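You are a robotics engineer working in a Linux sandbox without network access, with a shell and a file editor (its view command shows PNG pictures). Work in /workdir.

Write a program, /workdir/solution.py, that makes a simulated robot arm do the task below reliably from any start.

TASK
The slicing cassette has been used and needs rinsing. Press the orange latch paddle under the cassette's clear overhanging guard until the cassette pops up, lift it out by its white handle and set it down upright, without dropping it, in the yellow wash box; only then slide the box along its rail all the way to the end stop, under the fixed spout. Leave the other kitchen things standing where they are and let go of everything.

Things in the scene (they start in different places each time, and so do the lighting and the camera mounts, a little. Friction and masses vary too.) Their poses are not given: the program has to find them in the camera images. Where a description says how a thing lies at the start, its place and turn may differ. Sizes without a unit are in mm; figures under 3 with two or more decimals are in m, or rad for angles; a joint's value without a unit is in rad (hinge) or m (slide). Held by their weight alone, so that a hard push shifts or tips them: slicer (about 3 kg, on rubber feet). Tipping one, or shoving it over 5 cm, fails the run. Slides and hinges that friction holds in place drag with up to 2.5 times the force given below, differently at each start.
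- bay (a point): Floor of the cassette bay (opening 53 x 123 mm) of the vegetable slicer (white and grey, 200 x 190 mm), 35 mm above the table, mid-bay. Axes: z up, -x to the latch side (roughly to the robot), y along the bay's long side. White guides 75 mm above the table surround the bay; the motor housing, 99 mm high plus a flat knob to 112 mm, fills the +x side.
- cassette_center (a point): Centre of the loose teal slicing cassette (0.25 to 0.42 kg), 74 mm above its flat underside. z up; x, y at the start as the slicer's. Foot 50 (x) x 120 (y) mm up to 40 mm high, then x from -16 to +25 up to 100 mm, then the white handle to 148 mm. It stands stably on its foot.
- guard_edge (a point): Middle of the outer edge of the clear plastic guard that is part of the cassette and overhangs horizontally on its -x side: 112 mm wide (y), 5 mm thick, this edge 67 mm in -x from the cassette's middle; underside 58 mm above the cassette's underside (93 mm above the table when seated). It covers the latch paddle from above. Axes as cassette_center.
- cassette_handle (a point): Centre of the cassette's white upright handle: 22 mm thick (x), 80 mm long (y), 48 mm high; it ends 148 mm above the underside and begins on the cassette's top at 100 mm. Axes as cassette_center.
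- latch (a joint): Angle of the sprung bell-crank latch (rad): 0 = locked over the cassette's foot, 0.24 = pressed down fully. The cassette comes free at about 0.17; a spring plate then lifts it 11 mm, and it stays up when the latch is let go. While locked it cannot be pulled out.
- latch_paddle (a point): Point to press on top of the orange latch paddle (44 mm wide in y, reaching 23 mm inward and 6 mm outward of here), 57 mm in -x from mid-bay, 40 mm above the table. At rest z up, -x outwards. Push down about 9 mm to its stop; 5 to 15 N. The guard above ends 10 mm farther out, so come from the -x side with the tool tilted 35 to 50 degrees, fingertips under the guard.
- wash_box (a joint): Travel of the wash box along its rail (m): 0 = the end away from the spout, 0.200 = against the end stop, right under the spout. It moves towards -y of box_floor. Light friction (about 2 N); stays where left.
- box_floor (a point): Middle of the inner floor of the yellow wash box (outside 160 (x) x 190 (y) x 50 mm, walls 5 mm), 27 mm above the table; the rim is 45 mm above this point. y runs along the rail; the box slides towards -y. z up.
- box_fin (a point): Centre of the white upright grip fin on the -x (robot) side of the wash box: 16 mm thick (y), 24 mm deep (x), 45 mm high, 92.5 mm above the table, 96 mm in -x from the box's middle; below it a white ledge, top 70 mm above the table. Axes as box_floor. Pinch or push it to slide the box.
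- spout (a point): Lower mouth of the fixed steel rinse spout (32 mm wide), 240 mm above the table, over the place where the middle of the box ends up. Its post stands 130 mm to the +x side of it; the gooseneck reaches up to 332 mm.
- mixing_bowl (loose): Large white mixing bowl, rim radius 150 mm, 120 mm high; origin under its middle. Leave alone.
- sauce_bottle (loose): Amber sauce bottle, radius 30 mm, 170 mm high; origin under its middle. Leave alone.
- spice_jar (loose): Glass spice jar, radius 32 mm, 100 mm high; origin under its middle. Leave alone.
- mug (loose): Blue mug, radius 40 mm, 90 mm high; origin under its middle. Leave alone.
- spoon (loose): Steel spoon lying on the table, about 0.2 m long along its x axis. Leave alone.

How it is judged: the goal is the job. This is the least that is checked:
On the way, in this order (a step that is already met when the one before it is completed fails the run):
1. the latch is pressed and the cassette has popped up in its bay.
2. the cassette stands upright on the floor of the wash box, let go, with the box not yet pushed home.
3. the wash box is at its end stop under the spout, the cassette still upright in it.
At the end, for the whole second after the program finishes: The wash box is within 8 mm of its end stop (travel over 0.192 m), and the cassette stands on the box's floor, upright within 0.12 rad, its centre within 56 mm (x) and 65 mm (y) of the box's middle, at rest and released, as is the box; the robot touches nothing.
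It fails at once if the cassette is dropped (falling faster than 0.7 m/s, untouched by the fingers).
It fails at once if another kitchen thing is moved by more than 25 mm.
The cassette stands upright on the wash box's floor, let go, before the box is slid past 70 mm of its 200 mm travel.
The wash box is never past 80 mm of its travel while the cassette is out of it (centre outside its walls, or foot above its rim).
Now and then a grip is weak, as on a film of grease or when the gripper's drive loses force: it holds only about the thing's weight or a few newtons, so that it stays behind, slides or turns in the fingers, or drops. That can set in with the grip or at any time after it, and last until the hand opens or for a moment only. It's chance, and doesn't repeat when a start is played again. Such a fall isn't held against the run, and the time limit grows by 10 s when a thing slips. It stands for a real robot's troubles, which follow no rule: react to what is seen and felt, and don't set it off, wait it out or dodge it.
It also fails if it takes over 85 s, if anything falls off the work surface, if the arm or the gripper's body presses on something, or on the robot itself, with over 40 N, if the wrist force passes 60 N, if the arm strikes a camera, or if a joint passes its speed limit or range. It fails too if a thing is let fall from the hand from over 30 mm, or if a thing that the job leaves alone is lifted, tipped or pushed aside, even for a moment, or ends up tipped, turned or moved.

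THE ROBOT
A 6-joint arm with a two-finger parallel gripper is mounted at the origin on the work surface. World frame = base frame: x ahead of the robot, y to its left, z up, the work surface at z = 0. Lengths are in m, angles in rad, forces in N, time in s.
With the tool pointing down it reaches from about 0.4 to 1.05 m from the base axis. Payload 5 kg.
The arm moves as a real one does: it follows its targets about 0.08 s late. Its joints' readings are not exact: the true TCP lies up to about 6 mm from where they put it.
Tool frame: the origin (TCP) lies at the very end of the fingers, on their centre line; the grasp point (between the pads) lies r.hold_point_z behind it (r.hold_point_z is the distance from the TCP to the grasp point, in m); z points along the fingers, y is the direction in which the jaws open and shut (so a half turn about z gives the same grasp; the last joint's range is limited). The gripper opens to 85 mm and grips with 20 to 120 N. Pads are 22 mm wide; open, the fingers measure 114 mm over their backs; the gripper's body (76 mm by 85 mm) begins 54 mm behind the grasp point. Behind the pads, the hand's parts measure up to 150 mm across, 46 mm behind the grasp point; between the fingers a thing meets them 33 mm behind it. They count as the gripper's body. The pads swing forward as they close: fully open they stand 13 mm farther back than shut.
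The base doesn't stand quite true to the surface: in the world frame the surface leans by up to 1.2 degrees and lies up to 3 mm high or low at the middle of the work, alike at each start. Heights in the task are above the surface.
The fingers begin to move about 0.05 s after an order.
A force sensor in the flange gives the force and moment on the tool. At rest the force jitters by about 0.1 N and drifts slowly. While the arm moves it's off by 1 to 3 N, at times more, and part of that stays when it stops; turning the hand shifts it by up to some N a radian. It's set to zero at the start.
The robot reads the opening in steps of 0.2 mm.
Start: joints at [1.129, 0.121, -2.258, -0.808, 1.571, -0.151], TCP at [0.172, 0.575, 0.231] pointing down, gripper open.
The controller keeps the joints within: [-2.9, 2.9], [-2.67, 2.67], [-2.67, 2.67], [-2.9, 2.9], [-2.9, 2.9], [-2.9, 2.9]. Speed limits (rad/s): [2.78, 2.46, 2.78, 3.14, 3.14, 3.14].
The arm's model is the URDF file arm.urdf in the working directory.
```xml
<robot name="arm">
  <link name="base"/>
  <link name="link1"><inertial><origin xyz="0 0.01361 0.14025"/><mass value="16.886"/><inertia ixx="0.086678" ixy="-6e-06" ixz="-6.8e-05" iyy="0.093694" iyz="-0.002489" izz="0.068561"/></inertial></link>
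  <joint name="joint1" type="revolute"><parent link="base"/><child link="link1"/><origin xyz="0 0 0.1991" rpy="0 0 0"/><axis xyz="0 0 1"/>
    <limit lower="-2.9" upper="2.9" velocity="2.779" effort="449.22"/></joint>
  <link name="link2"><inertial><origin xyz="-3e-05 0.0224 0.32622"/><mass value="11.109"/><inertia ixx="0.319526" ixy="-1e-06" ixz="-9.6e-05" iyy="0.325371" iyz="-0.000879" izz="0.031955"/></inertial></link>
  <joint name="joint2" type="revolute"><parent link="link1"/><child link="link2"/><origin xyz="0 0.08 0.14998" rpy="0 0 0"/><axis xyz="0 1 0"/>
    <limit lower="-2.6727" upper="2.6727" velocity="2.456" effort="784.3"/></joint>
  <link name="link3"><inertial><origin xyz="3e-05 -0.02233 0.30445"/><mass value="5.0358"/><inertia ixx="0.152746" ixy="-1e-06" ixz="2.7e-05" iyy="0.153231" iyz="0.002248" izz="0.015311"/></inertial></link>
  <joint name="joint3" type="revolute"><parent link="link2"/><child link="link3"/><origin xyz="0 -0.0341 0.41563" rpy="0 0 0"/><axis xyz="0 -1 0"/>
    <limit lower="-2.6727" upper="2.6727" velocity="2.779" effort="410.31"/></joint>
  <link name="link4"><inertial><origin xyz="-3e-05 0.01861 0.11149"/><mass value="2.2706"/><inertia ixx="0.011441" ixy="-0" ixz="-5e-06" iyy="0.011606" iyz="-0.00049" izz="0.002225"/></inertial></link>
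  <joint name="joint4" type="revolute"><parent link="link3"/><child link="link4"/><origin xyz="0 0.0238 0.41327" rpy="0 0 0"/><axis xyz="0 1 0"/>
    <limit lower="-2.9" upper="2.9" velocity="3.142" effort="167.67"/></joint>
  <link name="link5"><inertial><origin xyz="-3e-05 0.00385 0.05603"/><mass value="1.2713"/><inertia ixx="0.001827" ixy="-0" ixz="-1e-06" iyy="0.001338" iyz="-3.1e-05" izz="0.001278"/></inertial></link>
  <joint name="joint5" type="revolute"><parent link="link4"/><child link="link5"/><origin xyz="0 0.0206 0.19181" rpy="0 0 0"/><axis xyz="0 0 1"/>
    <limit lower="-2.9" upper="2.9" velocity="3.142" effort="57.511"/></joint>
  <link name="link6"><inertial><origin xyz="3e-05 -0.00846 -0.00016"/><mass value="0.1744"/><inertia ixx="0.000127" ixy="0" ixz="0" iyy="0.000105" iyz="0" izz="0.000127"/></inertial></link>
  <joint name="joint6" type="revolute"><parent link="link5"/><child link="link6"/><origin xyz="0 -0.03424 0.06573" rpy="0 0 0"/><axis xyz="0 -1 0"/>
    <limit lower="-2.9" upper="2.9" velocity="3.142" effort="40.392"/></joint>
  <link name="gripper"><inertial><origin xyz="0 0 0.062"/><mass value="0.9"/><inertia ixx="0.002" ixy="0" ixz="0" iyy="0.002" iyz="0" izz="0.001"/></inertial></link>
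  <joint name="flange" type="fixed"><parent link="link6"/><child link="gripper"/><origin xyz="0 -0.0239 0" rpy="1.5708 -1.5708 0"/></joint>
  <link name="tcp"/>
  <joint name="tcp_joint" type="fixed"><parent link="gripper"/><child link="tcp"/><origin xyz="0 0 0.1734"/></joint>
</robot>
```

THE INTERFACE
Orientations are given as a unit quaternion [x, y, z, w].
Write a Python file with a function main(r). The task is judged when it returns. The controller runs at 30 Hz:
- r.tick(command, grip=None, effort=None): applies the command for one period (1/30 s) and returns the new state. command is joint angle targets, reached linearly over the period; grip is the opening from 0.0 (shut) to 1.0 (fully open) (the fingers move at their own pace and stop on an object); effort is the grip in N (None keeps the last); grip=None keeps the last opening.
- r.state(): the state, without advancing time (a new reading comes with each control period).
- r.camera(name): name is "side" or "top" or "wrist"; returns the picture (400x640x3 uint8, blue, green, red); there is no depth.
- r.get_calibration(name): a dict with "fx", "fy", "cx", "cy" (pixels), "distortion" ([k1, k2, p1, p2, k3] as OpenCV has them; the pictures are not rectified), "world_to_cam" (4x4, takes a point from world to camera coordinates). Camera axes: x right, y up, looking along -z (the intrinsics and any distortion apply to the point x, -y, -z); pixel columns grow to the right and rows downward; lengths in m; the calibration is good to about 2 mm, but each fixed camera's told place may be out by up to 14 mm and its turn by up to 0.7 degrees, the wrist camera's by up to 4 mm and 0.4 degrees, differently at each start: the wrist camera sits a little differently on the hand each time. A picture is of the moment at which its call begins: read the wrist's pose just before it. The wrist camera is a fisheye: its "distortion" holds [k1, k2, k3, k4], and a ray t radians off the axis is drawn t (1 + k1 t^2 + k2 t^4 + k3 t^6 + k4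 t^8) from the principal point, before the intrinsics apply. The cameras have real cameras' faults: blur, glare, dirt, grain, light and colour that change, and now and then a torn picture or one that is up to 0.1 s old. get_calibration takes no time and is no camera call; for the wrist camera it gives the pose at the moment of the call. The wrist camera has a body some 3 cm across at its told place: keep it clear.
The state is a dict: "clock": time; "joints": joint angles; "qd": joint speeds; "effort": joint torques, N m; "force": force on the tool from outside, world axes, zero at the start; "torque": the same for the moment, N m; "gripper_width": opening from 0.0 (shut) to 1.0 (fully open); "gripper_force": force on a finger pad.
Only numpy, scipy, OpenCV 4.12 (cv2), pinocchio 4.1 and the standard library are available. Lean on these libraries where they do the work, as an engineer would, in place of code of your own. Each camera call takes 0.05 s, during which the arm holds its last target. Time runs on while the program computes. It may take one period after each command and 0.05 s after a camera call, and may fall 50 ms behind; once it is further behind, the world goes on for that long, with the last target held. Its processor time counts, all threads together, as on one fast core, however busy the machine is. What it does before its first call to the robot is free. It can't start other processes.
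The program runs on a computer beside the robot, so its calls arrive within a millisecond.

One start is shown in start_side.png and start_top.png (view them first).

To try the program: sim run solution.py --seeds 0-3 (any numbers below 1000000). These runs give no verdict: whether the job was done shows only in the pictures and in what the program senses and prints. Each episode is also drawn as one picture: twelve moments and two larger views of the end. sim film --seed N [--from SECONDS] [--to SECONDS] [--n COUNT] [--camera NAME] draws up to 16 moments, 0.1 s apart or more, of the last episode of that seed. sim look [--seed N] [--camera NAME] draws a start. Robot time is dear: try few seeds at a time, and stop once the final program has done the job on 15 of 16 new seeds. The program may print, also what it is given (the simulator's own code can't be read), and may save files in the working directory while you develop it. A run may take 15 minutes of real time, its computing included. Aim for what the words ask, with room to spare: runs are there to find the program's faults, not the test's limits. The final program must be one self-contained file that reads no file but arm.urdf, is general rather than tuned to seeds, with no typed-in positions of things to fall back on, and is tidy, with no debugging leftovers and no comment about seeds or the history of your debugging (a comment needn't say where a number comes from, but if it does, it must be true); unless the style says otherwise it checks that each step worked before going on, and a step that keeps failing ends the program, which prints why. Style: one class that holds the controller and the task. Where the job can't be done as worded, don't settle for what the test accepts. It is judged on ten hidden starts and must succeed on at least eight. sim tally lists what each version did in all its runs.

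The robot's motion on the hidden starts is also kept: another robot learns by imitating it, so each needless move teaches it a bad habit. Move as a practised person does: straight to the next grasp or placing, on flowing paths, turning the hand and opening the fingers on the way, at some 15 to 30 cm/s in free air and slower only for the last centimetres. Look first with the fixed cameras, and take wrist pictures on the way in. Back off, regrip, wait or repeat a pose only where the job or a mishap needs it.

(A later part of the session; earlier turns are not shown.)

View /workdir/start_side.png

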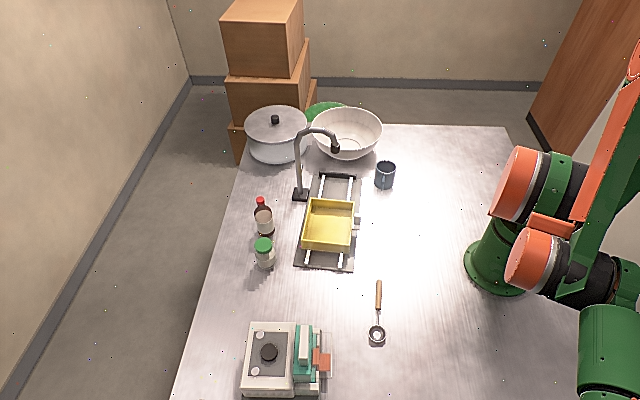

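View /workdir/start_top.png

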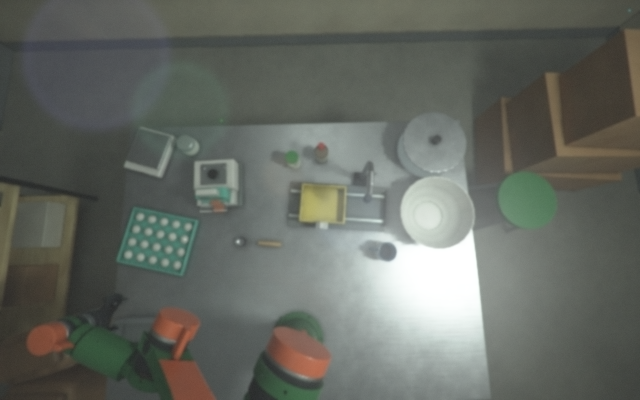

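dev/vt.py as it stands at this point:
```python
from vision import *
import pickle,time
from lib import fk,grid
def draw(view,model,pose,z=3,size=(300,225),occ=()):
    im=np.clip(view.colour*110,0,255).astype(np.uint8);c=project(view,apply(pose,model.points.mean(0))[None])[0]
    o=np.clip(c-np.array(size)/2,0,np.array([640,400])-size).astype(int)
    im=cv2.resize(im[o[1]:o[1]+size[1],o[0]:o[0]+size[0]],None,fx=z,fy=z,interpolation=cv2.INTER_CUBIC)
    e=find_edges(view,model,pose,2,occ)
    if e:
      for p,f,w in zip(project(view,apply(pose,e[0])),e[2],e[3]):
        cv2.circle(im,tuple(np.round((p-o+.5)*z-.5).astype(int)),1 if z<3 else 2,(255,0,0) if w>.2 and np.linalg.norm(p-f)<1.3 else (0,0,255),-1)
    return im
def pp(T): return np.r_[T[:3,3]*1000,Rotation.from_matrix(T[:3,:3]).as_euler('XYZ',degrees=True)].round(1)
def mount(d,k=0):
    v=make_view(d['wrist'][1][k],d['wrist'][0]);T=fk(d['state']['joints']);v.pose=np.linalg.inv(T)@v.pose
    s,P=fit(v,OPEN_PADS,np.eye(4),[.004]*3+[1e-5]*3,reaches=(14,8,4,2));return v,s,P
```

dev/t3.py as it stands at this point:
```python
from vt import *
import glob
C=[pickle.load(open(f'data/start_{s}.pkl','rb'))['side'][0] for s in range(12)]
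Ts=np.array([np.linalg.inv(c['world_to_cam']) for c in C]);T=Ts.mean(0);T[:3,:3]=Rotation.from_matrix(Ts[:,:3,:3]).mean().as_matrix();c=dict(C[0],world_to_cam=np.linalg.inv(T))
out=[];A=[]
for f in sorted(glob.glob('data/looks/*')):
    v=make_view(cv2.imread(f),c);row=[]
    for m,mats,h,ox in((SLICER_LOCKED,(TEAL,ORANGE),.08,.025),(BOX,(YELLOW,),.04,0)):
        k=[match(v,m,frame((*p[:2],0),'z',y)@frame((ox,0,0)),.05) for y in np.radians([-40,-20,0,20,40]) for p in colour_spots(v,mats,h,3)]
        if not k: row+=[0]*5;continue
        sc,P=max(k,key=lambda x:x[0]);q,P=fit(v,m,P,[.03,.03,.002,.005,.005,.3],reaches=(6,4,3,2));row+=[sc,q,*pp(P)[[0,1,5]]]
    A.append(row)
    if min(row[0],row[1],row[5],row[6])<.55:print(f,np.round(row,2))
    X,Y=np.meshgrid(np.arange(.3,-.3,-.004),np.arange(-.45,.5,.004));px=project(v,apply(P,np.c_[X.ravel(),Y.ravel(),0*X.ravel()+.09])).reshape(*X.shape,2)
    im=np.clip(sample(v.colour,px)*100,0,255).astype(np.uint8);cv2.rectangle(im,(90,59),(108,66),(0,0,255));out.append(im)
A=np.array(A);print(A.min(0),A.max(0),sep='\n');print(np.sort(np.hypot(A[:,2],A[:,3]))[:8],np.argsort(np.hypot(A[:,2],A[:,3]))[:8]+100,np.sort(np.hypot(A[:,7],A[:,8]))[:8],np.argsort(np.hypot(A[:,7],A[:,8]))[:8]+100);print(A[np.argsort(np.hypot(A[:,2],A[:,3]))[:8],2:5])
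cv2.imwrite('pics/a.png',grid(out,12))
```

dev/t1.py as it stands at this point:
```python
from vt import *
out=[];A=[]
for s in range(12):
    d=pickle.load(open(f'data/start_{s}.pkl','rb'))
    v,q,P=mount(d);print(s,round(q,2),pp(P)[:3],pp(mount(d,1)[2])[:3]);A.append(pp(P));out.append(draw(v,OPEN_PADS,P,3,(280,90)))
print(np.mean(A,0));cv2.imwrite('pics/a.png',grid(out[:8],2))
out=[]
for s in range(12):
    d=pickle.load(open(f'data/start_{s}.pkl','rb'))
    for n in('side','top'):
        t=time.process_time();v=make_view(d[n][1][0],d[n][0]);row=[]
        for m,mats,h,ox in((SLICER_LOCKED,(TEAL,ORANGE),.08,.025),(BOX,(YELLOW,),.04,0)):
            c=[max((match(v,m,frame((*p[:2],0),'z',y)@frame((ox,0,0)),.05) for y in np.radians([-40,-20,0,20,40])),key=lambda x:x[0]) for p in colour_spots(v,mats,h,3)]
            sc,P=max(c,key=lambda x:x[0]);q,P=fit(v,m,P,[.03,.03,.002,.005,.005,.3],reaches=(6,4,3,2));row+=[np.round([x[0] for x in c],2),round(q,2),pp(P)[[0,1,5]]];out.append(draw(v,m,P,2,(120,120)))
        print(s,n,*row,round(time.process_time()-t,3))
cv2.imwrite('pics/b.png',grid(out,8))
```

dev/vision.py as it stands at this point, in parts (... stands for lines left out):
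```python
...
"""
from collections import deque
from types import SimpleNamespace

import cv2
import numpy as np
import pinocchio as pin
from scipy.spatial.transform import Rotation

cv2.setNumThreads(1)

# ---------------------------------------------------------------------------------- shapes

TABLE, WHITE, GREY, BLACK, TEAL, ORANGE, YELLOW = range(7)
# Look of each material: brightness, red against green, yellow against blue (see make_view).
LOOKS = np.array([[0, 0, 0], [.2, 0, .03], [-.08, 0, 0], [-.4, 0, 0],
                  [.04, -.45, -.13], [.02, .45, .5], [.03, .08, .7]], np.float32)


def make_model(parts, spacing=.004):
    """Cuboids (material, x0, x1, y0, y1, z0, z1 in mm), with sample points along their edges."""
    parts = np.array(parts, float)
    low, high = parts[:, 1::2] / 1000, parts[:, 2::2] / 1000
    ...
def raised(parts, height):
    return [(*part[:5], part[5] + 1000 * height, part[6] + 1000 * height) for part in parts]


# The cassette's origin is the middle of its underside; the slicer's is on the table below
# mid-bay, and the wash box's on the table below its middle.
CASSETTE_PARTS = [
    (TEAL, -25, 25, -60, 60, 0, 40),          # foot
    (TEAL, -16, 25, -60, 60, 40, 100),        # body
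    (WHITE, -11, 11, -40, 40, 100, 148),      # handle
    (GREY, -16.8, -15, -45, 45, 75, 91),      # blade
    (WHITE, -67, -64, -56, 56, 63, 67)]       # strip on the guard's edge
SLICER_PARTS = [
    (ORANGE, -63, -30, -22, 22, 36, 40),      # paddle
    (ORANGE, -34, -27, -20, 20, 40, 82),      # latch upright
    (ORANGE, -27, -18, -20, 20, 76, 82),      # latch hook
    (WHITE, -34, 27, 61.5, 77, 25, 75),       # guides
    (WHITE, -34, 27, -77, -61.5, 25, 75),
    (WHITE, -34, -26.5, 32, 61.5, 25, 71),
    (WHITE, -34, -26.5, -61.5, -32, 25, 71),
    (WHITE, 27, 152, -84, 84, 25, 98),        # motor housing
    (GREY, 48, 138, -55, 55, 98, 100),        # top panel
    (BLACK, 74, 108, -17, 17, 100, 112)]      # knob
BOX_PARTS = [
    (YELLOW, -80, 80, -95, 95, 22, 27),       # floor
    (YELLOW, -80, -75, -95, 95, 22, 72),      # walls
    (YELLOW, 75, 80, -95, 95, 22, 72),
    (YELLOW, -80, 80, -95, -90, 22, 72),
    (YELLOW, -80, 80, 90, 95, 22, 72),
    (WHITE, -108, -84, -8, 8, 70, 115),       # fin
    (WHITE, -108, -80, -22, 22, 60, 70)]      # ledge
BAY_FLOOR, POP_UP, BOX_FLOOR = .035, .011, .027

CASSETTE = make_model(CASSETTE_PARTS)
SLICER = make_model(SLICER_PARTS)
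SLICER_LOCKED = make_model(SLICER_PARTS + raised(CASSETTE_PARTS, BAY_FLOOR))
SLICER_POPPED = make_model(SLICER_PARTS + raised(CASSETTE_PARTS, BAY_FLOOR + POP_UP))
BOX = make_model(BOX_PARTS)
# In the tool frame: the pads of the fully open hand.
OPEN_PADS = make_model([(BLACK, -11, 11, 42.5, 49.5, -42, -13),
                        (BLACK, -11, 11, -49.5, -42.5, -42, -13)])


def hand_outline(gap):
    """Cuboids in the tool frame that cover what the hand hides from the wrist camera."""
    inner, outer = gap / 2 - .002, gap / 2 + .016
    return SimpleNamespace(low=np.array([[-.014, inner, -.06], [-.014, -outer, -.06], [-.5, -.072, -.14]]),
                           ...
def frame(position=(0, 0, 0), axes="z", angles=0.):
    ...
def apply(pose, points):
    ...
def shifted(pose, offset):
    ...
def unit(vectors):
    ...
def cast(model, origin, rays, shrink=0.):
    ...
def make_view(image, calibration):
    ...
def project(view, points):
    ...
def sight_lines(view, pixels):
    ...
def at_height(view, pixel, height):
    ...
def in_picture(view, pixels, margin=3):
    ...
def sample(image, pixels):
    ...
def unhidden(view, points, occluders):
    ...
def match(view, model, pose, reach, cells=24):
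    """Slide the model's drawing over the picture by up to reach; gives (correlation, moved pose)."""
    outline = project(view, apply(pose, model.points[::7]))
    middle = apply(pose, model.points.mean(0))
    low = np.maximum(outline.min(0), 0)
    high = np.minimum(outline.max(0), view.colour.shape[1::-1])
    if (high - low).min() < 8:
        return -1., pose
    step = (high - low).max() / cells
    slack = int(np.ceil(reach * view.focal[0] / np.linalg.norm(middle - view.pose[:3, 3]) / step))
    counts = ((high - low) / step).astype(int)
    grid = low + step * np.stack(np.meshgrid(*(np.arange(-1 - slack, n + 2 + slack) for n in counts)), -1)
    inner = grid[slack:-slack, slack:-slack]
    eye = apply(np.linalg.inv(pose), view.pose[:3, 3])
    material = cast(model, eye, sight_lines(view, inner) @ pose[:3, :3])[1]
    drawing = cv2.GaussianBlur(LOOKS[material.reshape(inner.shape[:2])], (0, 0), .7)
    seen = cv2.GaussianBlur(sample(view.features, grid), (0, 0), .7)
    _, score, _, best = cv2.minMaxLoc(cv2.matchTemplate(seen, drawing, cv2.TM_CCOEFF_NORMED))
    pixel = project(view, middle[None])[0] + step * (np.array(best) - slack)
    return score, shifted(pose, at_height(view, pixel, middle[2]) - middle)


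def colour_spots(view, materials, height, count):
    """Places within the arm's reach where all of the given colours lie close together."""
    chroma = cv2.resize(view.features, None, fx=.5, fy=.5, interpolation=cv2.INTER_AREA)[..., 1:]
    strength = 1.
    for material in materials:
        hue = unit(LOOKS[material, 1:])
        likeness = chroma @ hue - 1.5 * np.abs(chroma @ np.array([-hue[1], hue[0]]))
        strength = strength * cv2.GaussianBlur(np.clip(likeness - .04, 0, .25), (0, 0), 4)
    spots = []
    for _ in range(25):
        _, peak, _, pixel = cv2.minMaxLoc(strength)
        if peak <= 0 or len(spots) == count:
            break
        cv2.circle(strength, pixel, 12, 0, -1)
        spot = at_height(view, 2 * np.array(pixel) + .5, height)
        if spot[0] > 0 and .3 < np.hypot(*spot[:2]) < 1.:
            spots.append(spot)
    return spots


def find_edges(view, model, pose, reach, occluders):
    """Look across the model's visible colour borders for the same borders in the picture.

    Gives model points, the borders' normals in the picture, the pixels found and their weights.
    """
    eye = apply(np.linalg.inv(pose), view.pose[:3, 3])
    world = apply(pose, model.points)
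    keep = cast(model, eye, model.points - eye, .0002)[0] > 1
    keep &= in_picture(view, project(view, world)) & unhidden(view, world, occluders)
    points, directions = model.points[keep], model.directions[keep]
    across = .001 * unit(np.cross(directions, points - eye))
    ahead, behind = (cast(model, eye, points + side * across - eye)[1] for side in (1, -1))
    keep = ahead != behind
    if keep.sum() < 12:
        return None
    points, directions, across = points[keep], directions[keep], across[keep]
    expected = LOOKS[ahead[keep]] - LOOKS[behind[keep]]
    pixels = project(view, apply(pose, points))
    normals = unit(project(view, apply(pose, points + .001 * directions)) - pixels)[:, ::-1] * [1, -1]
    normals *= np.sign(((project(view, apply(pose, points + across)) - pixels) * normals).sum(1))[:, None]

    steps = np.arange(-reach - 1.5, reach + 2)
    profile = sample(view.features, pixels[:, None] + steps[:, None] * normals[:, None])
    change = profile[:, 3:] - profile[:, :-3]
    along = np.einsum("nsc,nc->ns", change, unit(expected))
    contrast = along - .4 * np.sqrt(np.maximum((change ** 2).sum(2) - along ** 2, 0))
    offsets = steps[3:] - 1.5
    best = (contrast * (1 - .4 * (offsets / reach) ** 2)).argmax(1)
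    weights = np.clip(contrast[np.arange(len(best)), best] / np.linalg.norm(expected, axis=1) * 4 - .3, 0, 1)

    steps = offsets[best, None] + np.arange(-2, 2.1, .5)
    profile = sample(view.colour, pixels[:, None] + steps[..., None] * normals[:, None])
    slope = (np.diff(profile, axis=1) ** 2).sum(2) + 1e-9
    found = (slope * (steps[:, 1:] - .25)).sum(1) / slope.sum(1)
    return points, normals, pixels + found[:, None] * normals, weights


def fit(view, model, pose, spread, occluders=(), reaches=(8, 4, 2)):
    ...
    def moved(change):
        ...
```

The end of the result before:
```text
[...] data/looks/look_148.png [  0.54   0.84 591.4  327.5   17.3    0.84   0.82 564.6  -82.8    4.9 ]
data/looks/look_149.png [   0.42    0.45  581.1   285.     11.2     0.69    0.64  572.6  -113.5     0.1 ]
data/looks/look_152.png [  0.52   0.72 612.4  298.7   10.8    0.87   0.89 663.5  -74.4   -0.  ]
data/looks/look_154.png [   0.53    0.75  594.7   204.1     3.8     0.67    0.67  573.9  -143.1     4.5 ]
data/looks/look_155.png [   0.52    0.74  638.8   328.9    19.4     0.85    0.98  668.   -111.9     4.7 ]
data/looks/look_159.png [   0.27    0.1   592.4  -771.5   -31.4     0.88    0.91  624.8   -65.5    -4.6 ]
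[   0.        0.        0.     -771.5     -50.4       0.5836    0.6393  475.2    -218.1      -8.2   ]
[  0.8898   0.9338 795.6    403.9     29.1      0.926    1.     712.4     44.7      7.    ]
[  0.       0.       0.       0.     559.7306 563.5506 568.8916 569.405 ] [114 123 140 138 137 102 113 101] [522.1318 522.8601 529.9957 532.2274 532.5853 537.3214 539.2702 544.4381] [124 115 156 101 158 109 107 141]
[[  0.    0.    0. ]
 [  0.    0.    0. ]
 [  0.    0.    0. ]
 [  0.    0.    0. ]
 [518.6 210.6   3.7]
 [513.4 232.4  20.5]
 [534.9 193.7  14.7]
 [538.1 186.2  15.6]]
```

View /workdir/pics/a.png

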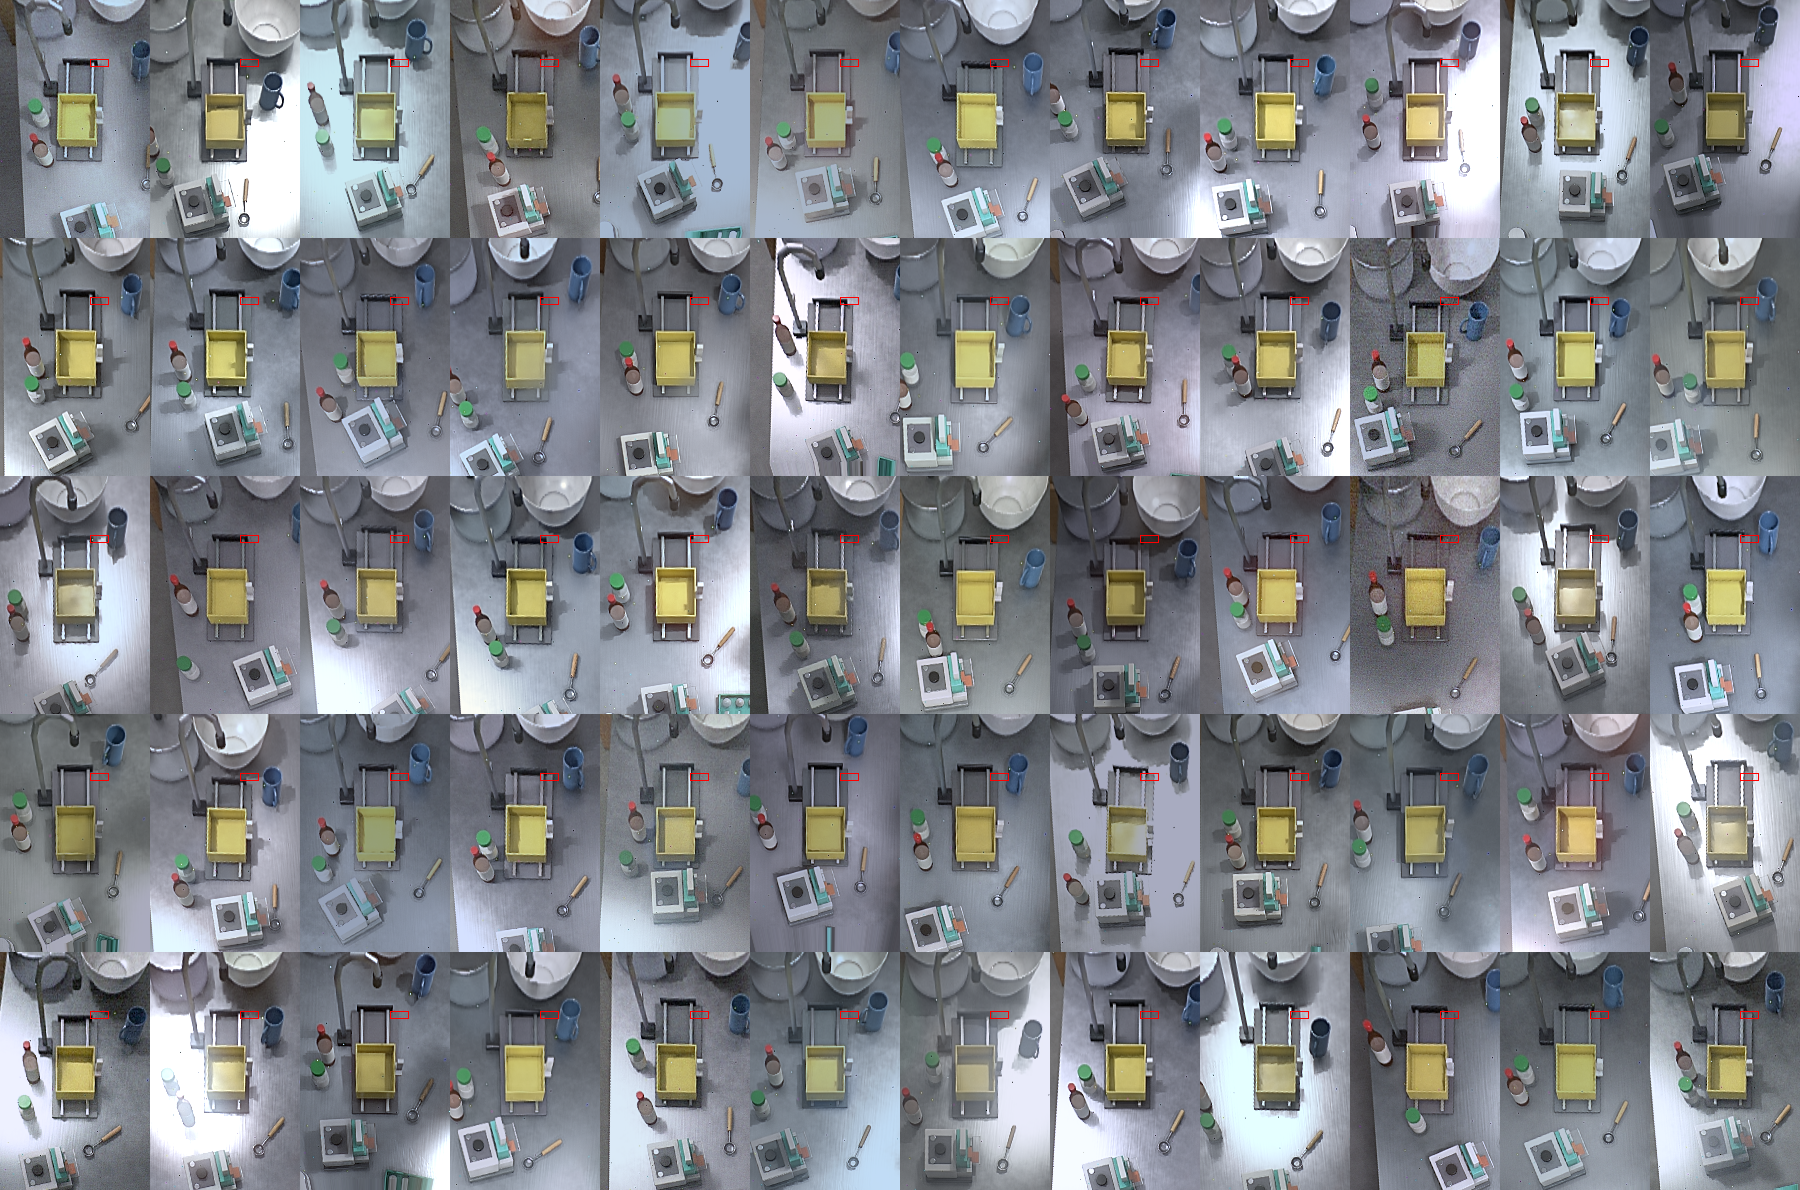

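```bash
cd /workdir; python3 - <<'E'
import sys;sys.path.insert(0,'dev')
from vt import *
c=pickle.load(open('data/start_0.pkl','rb'))['side'][0];o=[];p=[]
for s in (114,120,123,138,140,159,101,149):
    im=cv2.imread(f'data/looks/look_{s}.png');v=make_view(im,c);o.append(im[220:,200:420]);p.append(np.clip(v.features[220:,200:420]*250+128,0,255).astype(np.uint8))
cv2.imwrite('pics/a.png',cv2.resize(grid(o[:4]+p[:4]+o[4:]+p[4:],4),None,fx=2,fy=2))
for s in range(0,12):
  d=pickle.load(open(f'data/start_{s}.pkl','rb'))
  for n in('side',):
    v=make_view(d[n][1][0],d[n][0]);r=[]
    for m,mats,h,ox in((SLICER_LOCKED,(TEAL,ORANGE),.08,.025),(BOX,(YELLOW,),.04,0)):
        sc,P=max([match(v,m,frame((*p[:2],0),'z',y)@frame((ox,0,0)),.05) for y in np.radians([0,20]) for p in colour_spots(v,mats,h,3)],key=lambda x:x[0]);q,P=fit(v,m,P,[.03,.03,.002,.005,.005,.3],reaches=(6,4,3,2))
        g=np.stack(np.meshgrid(np.arange(200,420.),np.arange(150,400.)),-1);mt=cast(m,apply(np.linalg.inv(P),v.pose[:3,3]),sight_lines(v,g)@P[:3,:3])[1];F=sample(v.features,g).reshape(-1,3)
        r+=[np.median(F[mt==k],0).round(2) for k in (mats if m is BOX else (WHITE,GREY,BLACK)+mats)]
    print(s,*r)
E
```

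View /workdir/pics/a.png

```text
0 [ 0.28 -0.06 -0.09] [ 0.08 -0.05 -0.08] [-0.14  0.    0.  ] [ 0.17 -0.36 -0.16] [0.17 0.25 0.28] [0.19 0.01 0.49]
1 [ 0.23 -0.04 -0.01] [ 0.07 -0.04 -0.09] [-0.12 -0.01 -0.03] [ 0.11 -0.4  -0.17] [0.15 0.32 0.29] [0.09 0.07 0.54]
2 [ 0.3  -0.04 -0.03] [ 0.09 -0.02 -0.03] [-0.16 -0.   -0.01] [ 0.16 -0.42 -0.16] [0.06 0.2  0.18] [0.18 0.06 0.57]
3 [ 0.34 -0.06 -0.1 ] [ 0.17 -0.01 -0.1 ] [-0.09  0.01 -0.02] [ 0.19 -0.39 -0.2 ] [0.08 0.19 0.11] [0.22 0.05 0.51]
4 [ 0.16 -0.03 -0.05] [-0.01  0.01 -0.05] [-0.19  0.06  0.04] [ 0.02 -0.3  -0.12] [0.1  0.25 0.21] [0.12 0.1  0.58]
5 [ 0.2  -0.1  -0.12] [ 0.1  -0.03 -0.07] [-0.11 -0.01 -0.04] [ 0.16 -0.27 -0.17] [0.13 0.05 0.15] [ 0.14 -0.08  0.3 ]
6 [ 0.18 -0.01 -0.05] [ 0.03 -0.03 -0.1 ] [-0.15  0.02 -0.03] [ 0.03 -0.37 -0.17] [0.07 0.19 0.15] [0.07 0.07 0.54]
7 [ 0.28 -0.03 -0.14] [ 0.17 -0.02 -0.06] [0.05 0.04 0.01] [ 0.12 -0.25 -0.16] [0.1  0.18 0.1 ] [0.2  0.01 0.4 ]
8 [ 0.25 -0.05 -0.03] [ 0.13 -0.07 -0.11] [-0.04 -0.05 -0.07] [ 0.09 -0.39 -0.19] [0.2  0.26 0.25] [0.24 0.02 0.39]
9 [ 0.3  -0.03 -0.05] [ 0.14 -0.01 -0.06] [-0.1   0.   -0.07] [ 0.19 -0.37 -0.17] [0.18 0.3  0.28] [0.23 0.02 0.45]
10 [ 0.27 -0.02 -0.03] [ 0.14 -0.01 -0.05] [ 0.05 -0.03 -0.05] [ 0.14 -0.37 -0.15] [0.19 0.32 0.28] [0.17 0.07 0.53]
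11 [ 0.22 -0.04 -0.04] [ 0.05 -0.03 -0.08] [-0.09  0.02 -0.02] [ 0.08 -0.27 -0.12] [0.18 0.27 0.24] [0.14 0.05 0.5 ]
```

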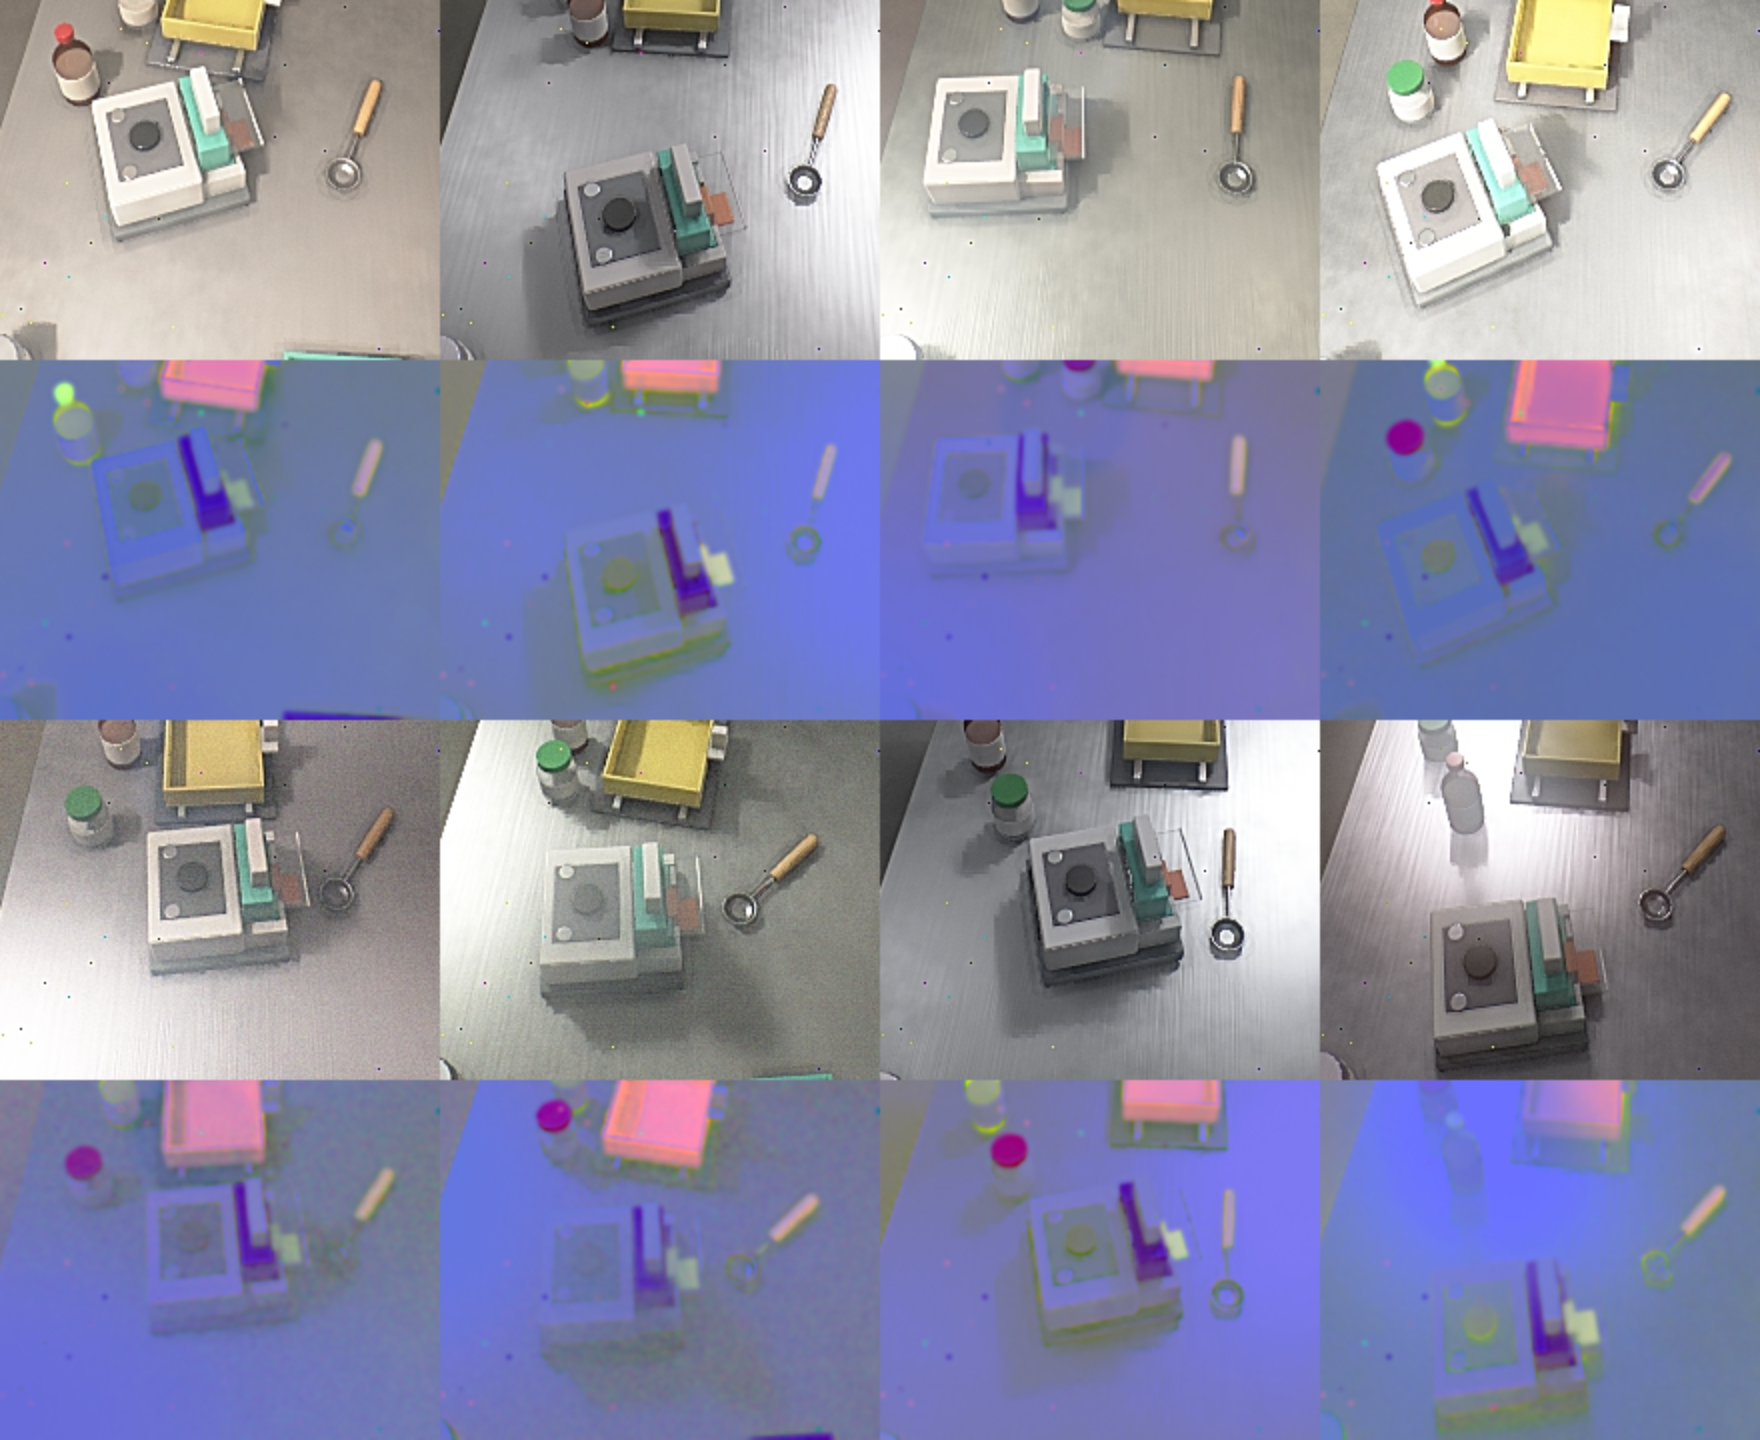

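```bash
cd /workdir; python3 - <<'E'
s=open('dev/vision.py').read()
a=s.index('def colour_spots');b=s.index('def find_edges')
s=s[:a]+'''def colour_spots(view, materials, height, count):
    """Places ahead of the arm and within its reach where the given colours lie close together."""
    small = cv2.resize(view.features, None, fx=.25, fy=.25, interpolation=cv2.INTER_AREA)
    surround = cv2.medianBlur(np.clip(small * 200 + 128, 0, 255).astype(np.uint8), 41)
    chroma = (small - (surround - 128.) / 200)[..., 1:]
    pixels = 4. * np.dstack(np.indices(small.shape[:2])[::-1]) + 1.5
    rays = sight_lines(view, pixels).reshape(small.shape)
    places = view.pose[:3, 3] + rays * (height - view.pose[2, 3]) / np.minimum(rays[..., 2:], -.01)
    strength = 1. * ((places[..., 0] > .25) & (np.linalg.norm(places, axis=2) < 1.))
    for material in materials:
        hue = unit(LOOKS[material, 1:])
        likeness = chroma @ hue - np.abs(chroma @ np.array([-hue[1], hue[0]]))
        strength *= cv2.GaussianBlur(np.clip(likeness - .02, 0, .2), (0, 0), 2.5) + 1e-4
    spots = []
    for _ in range(count):
        column, row = cv2.minMaxLoc(strength)[3]
        cv2.circle(strength, (column, row), 9, 0, -1)
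        spots.append(places[row, column])
    return spots


'''+s[b:]
s=s.replace('''LOOKS = np.array([[0, 0, 0], [.2, 0, .03], [-.08, 0, 0], [-.4, 0, 0],
                  [.04, -.45, -.13], [.02, .45, .5], [.03, .08, .7]], np.float32)''','''LOOKS = np.array([[0, 0, 0], [.15, 0, .02], [-.06, 0, 0], [-.3, 0, 0],
                  [.02, -.38, -.12], [.02, .33, .34], [.02, .07, .55]], np.float32)''')
s=s.replace("cv2.matchTemplate(seen, drawing, cv2.TM_CCOEFF_NORMED))","cv2.matchTemplate(seen * trust, drawing * trust, cv2.TM_CCOEFF_NORMED))").replace("    _, score, _, best","    trust = np.float32([.5, 1, 1])\n    _, score, _, best")
s=s.replace('''[(BLACK, -11, 11, 42.5, 49.5, -42, -13),
                        (BLACK, -11, 11, -49.5, -42.5, -42, -13)])''','''[(BLACK, -10.5, 10.5, 42.5, 50, -36, -14.5),
                        (BLACK, -10.5, 10.5, -50, -42.5, -36, -14.5)], spacing=.0012)''')
s=s.replace("(WHITE, -11, 11, -40, 40, 100, 148),      # handle","(WHITE, -10.5, 10.5, -39.5, 39.5, 101.5, 147.5),  # handle, less its rounded edges")
open('dev/vision.py','w').write(s)
E
OMP_NUM_THREADS=1 python3 dev/t3.py;OMP_NUM_THREADS=1 python3 dev/t1.py | grep -v side
cat > dev/plan.py <<'E'

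# -------------------------------------------------------------------------------- planning

def hand(position, tilt=0., lean=0., spin=0.):
    """Tool pose that points down, tilted towards +x, leant towards +y and spun; angles in degrees.

    Unspun, the camera is on the +x side and the jaws shut along y; spun by 90, it is on the +y side.
    """
    return frame(position, "YXZ", np.radians([-tilt, 180 + lean, -spin]))


def backed_off(pose, distance):
    return shifted(pose, -distance * pose[:3, 2])


def difference(start, goal):
    """Shift and rotation vector, in world axes, from one pose to another."""
    return np.r_[goal[:3, 3] - start[:3, 3], pin.log3(goal[:3, :3] @ start[:3, :3].T)]


def curve(poses):
    """Bezier curve with the given control poses, as a function of 0..1."""
    controls = np.array([difference(poses[0], pose) for pose in poses])
    k = np.arange(len(poses))
    binomials = comb(k[-1], k)

    def pose_at(u):
        change = binomials * u ** k * (1 - u) ** k[::-1] @ controls
        pose = shifted(poses[0], change[:3])
        pose[:3, :3] = pin.exp3(change[3:]) @ pose[:3, :3]
        return pose
    return pose_at


def arm_room(pose):
    """Room (m) that joint 4's housing has to the table, the arm's column and the elbow's limit."""
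    wrist = backed_off(pose, .2315)[:3, 3]
    reach = np.sqrt(max(wrist[0] ** 2 + wrist[1] ** 2 - .0903 ** 2, 0))
    heading = np.arctan2(wrist[1], wrist[0]) - np.arctan2(.0903, reach)
    pitch = np.arctan2(pose[0, 2] * np.cos(heading) + pose[1, 2] * np.sin(heading), -pose[2, 2])
    radius, height = reach - .2575 * np.cos(pitch), wrist[2] - .2575 * np.sin(pitch)
    return min(height - .07, radius - .135, np.hypot(radius, height - .349) - .194)


def press_poses(slicer, tilt, lean):
    """Key poses of the press: the shut fingertips go under the guard onto the paddle's outer edge."""
    touch = hand((-.063, 0, .040), tilt, lean)
    touch = shifted(touch, -.0075 * abs(np.sin(np.radians(lean))) * hand((0, 0, 0), tilt)[:3, 2])
    side = -np.sin(np.radians(lean))
    poses = dict(
        sweep=hand((-.10, .16, .22), 0, .8 * lean),
        far=hand((-.122, .03 + .07 * side, .115), .6 * tilt, lean),
        near=hand((-.096, .025 * side, .070), tilt, lean),
        ready=shifted(touch, (-.011, 0, .010)),
        touch=shifted(touch, (0, 0, .001)),
        bottom=shifted(touch, (0, 0, -.014)),
        out=hand((-.105, .02 * side, .085), .8 * tilt, lean),
        clear=hand((-.097, .02 * side, .150), .25 * tilt, .8 * lean, 25),
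        rise=hand((-.085, 0, .225), 0, .5 * lean, 65),
        over=hand((0, 0, .250), 0, 0, 90))
    return SimpleNamespace(**{name: slicer @ pose for name, pose in poses.items()})


def choose_press(slicer):
    """Tilt and sideways lean of the hand: tilting alone would put joint 4 on the table."""
    def cost(angles):
        poses = press_poses(slicer, *angles)
        room = min(map(arm_room, vars(poses).values()))
        return 4000 * max(.03 - room, 0) + abs(angles[1] + 10) - 3 * angles[0]
    return min(((tilt, lean) for tilt in (34, 38) for lean in range(-50, 51, 10)), key=cost)


def fin_grasp(box, lean):
    """Tool pose that pinches the box's fin across its depth."""
    return box @ backed_off(hand((-.096, 0, .100), 0, lean, 90), -.011)


def choose_slide(box):
    """Least lean along the rail with which the arm can follow the fin without folding up."""
    def cost(lean):
        start = fin_grasp(box, lean)
        end = shifted(start, -TRAVEL * box[:3, 1])
        room = min(arm_room(shifted(pose, (0, 0, rise))) for pose in (start, end) for rise in (0, .05, .1))
        return 4000 * max(.025 - room, 0) + lean
    return min(range(0, 56, 5), key=cost)

E
sed -i 's/^from scipy.spatial.transform import Rotation/&\nfrom scipy.special import comb/; s/^BAY_FLOOR, POP_UP, BOX_FLOOR = .*/BAY_FLOOR, POP_UP, BOX_FLOOR, TRAVEL = .035, .011, .027, .200/' dev/vision.py
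cat > dev/t4.py <<'E'
exec(open('dev/vision.py').read()+open('dev/plan.py').read())
import time
def handpts(g):
    h=g/2;P=[]
    for s in(1,-1):
        for (x,y0,y1,z0,z1) in((11,h,h+7.5,-38,0),(8,h,h+14.5,-40,-12),(19.5,h,h+27,-60,-42),(19.5,0,h*.6+45,-80,-58),(14,0,66+h*.2,-105,-72)):
            P.append((0,-x,x,*sorted((s*y0,s*y1)),z0,z1))
    P+=[(0,-38,38,-42.5,42.5,-175,-73),(0,60,96,-16,20,-161,-125),(0,-42,42,-42,42,-300,-175)]
    return make_model(P,.0015).points
H0,H1=handpts(0),handpts(46)
def dist(m,P): return np.linalg.norm(np.maximum(np.maximum(m.low[:,None]-P,P-m.high[:,None]),0),axis=2).min()
def body(z): return make_model(SLICER_PARTS[1:]+raised(CASSETTE_PARTS+[(0,-67,-16,-56,56,58,63)],z)+[(0,-40,160,-95,95,0,25)])
LK,PP=body(.035),body(.046)
start=hand((.172,.575,.231),0,0,73.3)
if __name__=='__main__':
 for x,y,yaw in [(.5,.18,0),(.5,.18,12),(.5,.18,26),(.5,.33,0),(.5,.33,26),(.513,.232,20),(.54,.18,15),(.55,.17,25),(.58,.2,0),(.58,.3,25),(.627,.256,21),(.62,.34,0),(.68,.18,0),(.68,.18,12),(.68,.18,27),(.68,.35,27)]:
    S=frame((x,y,0),'z',np.radians(yaw));t=time.process_time();a=choose_press(S);t=time.process_time()-t;p=press_poses(S,*a);o=[]
    for leg,m,H in(([start,p.sweep,p.far],LK,H0),([p.far,p.near],LK,H0),([p.near,p.ready],LK,H0),([p.ready,p.touch,p.bottom],LK,H0),([p.ready,p.out,p.clear],PP,H0),([p.clear,p.rise,p.over,S@hand((0,0,.195),0,0,90)],PP,H1)):
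        c=curve(leg);Ts=[c(u) for u in np.linspace(0,1,20)]
        o.append('%3d/%3d/%3d'%(1e3*min(map(arm_room,Ts)),1e3*min(dist(m,apply(np.linalg.inv(S)@T,H)) for T in Ts),1e3*min(apply(T,H)[:,2].min() for T in Ts)))
    print(x,y,yaw,a,'\t',' | '.join(o),round(t,3))
E
python3 dev/t4.py
```

```text
data/looks/look_119.png [  0.76   0.4  660.1  229.2    9.5    0.93   0.91 672.2  -86.7   -1.4 ]
data/looks/look_149.png [   0.67    0.47  581.1   285.     11.1     0.76    0.76  572.2  -114.5     0.  ]
[   0.6039    0.4042  503.7     139.6      -3.8       0.6581    0.7429  475.2    -218.       -8.1   ]
[  0.9299   0.9488 695.     404.1     29.1      0.9502   1.     712.4     44.7      7.    ]
[559.6178 563.683  568.8658 569.4377 573.49   574.3231 581.4762 590.1347] [137 102 113 101 134 125 140 104] [522.4892 522.8184 529.9957 532.2564 532.5853 536.9242 539.1686 544.4381] [124 115 156 101 158 109 107 141]
[[518.6 210.3   3.8]
 [513.5 232.5  20.4]
 [534.8 193.9  14.6]
 [538.1 186.3  15.6]
 [547.9 169.4  23.4]
 [530.1 221.   14.8]
 [549.8 189.3  10.5]
 [536.6 245.6  29.1]]
0 0.45 [-2.   1.5 -4.4] [-2.   1.5 -4.3]
1 0.57 [-1.9 -2.5 -1.6] [-1.8 -2.5 -1.7]
2 0.44 [-3.   0.5 -1.9] [-3.   0.5 -1.9]
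3 0.56 [ 0.5  0.1 -3.6] [ 0.5  0.1 -3.5]
4 0.62 [0.5 0.1 1.8] [0.5 0.1 1.8]
5 0.54 [2.6 1.  0.6] [2.6 1.  0.6]
6 0.5 [-0.3  1.4 -3.6] [-0.3  1.4 -3.6]
7 0.58 [-0.2 -1.1 -2.6] [-0.2 -1.1 -2.4]
8 0.5 [-1.1 -1.5 -2.5] [-1.1 -1.5 -2.5]
9 0.45 [-0.2  1.7 -1.8] [-0.1  1.7 -2. ]
10 0.56 [-2.5 -2.4  0.2] [-2.5 -2.4  0.1]
11 0.56 [-3.1  1.  -1.5] [-3.1  1.  -1.5]
[-0.8917 -0.0167 -1.7417  0.      0.      0.    ]
0 top [0.12 0.81 0.23] 0.75 [645.  321.6  -0.5] [0.87 0.38 0.45] 0.86 [619.1  15.6  -7.7] 0.079
1 top [0.17 0.84 0.51] 0.82 [618.5 271.8  21.9] [0.94 0.34 0.35] 0.94 [ 499.6 -100.9    1.7] 0.08
2 top [0.56 0.14 0.32] 0.68 [670.1 219.1  27.2] [0.92 0.45 0.27] 0.86 [555.7 -86.7   4.5] 0.08
3 top [0.11 0.55 0.32] 0.39 [571.9 287.6  25.3] [0.89 0.37 0.27] 0.97 [524.9 -62.6  -5.8] 0.08
4 top [0.13 0.88 0.34] 0.77 [647.2 247.9  10.5] [0.92 0.39 0.27] 0.96 [642.1 -31.3  -6.3] 0.082
5 top [0.21 0.17 0.14] 0.14 [330.7 605.2   7. ] [0.91 0.46 0.4 ] 0.99 [632.2 -37.8  -7. ] 0.083
6 top [0.85 0.13 0.5 ] 0.81 [604.1 255.5  21.7] [0.93 0.39 0.3 ] 0.99 [575.2 -43.2  -5.5] 0.084
7 top [0.14 0.71 0.28] 0.64 [635.6 301.9   6.9] [0.94 0.44 0.34] 0.93 [592.6 -49.1  -2.6] 0.084
8 top [0.89 0.12 0.45] 0.78 [588.8 301.7  22.6] [0.92 0.37 0.2 ] 0.84 [547.3 -79.3  -3.3] 0.08
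9 top [0.82 0.11 0.5 ] 0.73 [621.1 315.4  24.6] [0.89 0.43 0.33] 0.84 [545.7  26.8  -5.9] 0.084
10 top [0.85 0.12 0.48] 0.8 [598.7 160.2  18.4] [0.94 0.35 0.39] 0.93 [ 606.1 -151.7    1.7] 0.087
11 top [0.87 0.14 0.24] 0.77 [472.7 192.7   0.9] [0.93 0.44 0.3 ] 0.88 [ 570.4 -121.     0.4] 0.086
0.5 0.18 0 (38, -50) 	 125/ 54/105 |  55/ 22/ 58 |  55/ 10/ 43 |  60/  0/ 19 |  42/  7/ 43 |  47/ 12/129 0.006
0.5 0.18 12 (34, -50) 	  41/ 54/106 |  17/ 21/ 59 |  34/  9/ 44 |  41/  0/ 20 |  -2/  4/ 44 |   4/ 12/129 0.006
0.5 0.18 26 (34, 50) 	 -32/ 44/106 |  10/ 21/ 59 |   9/  9/ 44 |  11/  0/ 20 |  10/  4/ 44 |  35/ 12/130 0.006
0.5 0.33 0 (38, -10) 	  56/ 47/109 |  56/ 25/ 62 |  57/ 15/ 43 |  30/  6/ 19 |  41/ 19/ 43 |  58/ 12/143 0.006
0.5 0.33 26 (34, -50) 	  91/ 54/106 |  75/ 21/ 59 |  72/  9/ 44 |  45/  0/ 20 |  59/  4/ 44 |  67/ 12/129 0.006
0.513 0.232 20 (34, -50) 	  42/ 54/106 |  33/ 21/ 59 |  51/  9/ 44 |  27/  0/ 20 |  16/  4/ 44 |  21/ 12/129 0.006
0.54 0.18 15 (34, -50) 	  42/ 54/106 |  36/ 21/ 59 |  45/  9/ 44 |  19/  0/ 20 |  20/  4/ 44 |  24/ 12/129 0.006
0.55 0.17 25 (38, 50) 	  -2/ 44/105 |  46/ 22/ 58 |  46/ 10/ 43 |  49/  0/ 19 |  47/  7/ 43 |  75/ 12/130 0.006
0.58 0.2 0 (38, -30) 	  82/ 48/107 |  77/ 25/ 60 |  61/ 12/ 43 |  34/  0/ 19 |  61/ 11/ 43 |  83/ 12/136 0.006
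0.58 0.3 25 (38, 40) 	  29/ 45/106 |  29/ 24/ 59 |  61/ 12/ 43 |  34/  0/ 19 |  53/  8/ 43 |  76/ 12/133 0.006
0.627 0.256 21 (38, 40) 	  55/ 45/106 |  56/ 24/ 59 |  62/ 12/ 43 |  35/  0/ 19 |  62/  8/ 43 | 103/ 12/133 0.006
0.62 0.34 0 (38, -20) 	 160/ 46/108 |  92/ 25/ 61 |  68/ 13/ 43 |  42/  2/ 19 |  68/ 15/ 43 | 179/ 12/140 0.006
0.68 0.18 0 (38, -40) 	 160/ 51/106 |  86/ 24/ 59 |  58/ 12/ 43 |  32/  0/ 19 |  58/  8/ 43 | 176/ 12/132 0.006
0.68 0.18 12 (38, 50) 	  72/ 44/105 |  98/ 22/ 58 |  79/ 10/ 43 |  51/  0/ 19 |  79/  7/ 43 | 135/ 12/130 0.006
0.68 0.18 27 (38, 20) 	  70/ 46/108 |  80/ 25/ 61 |  63/ 13/ 43 |  37/  2/ 19 |  63/ 15/ 43 | 137/ 12/141 0.006
0.68 0.35 27 (34, 30) 	 138/ 45/108 |  77/ 25/ 61 |  54/ 10/ 44 |  29/  0/ 20 |  54/  7/ 44 | 186/ 12/137 0.006
```

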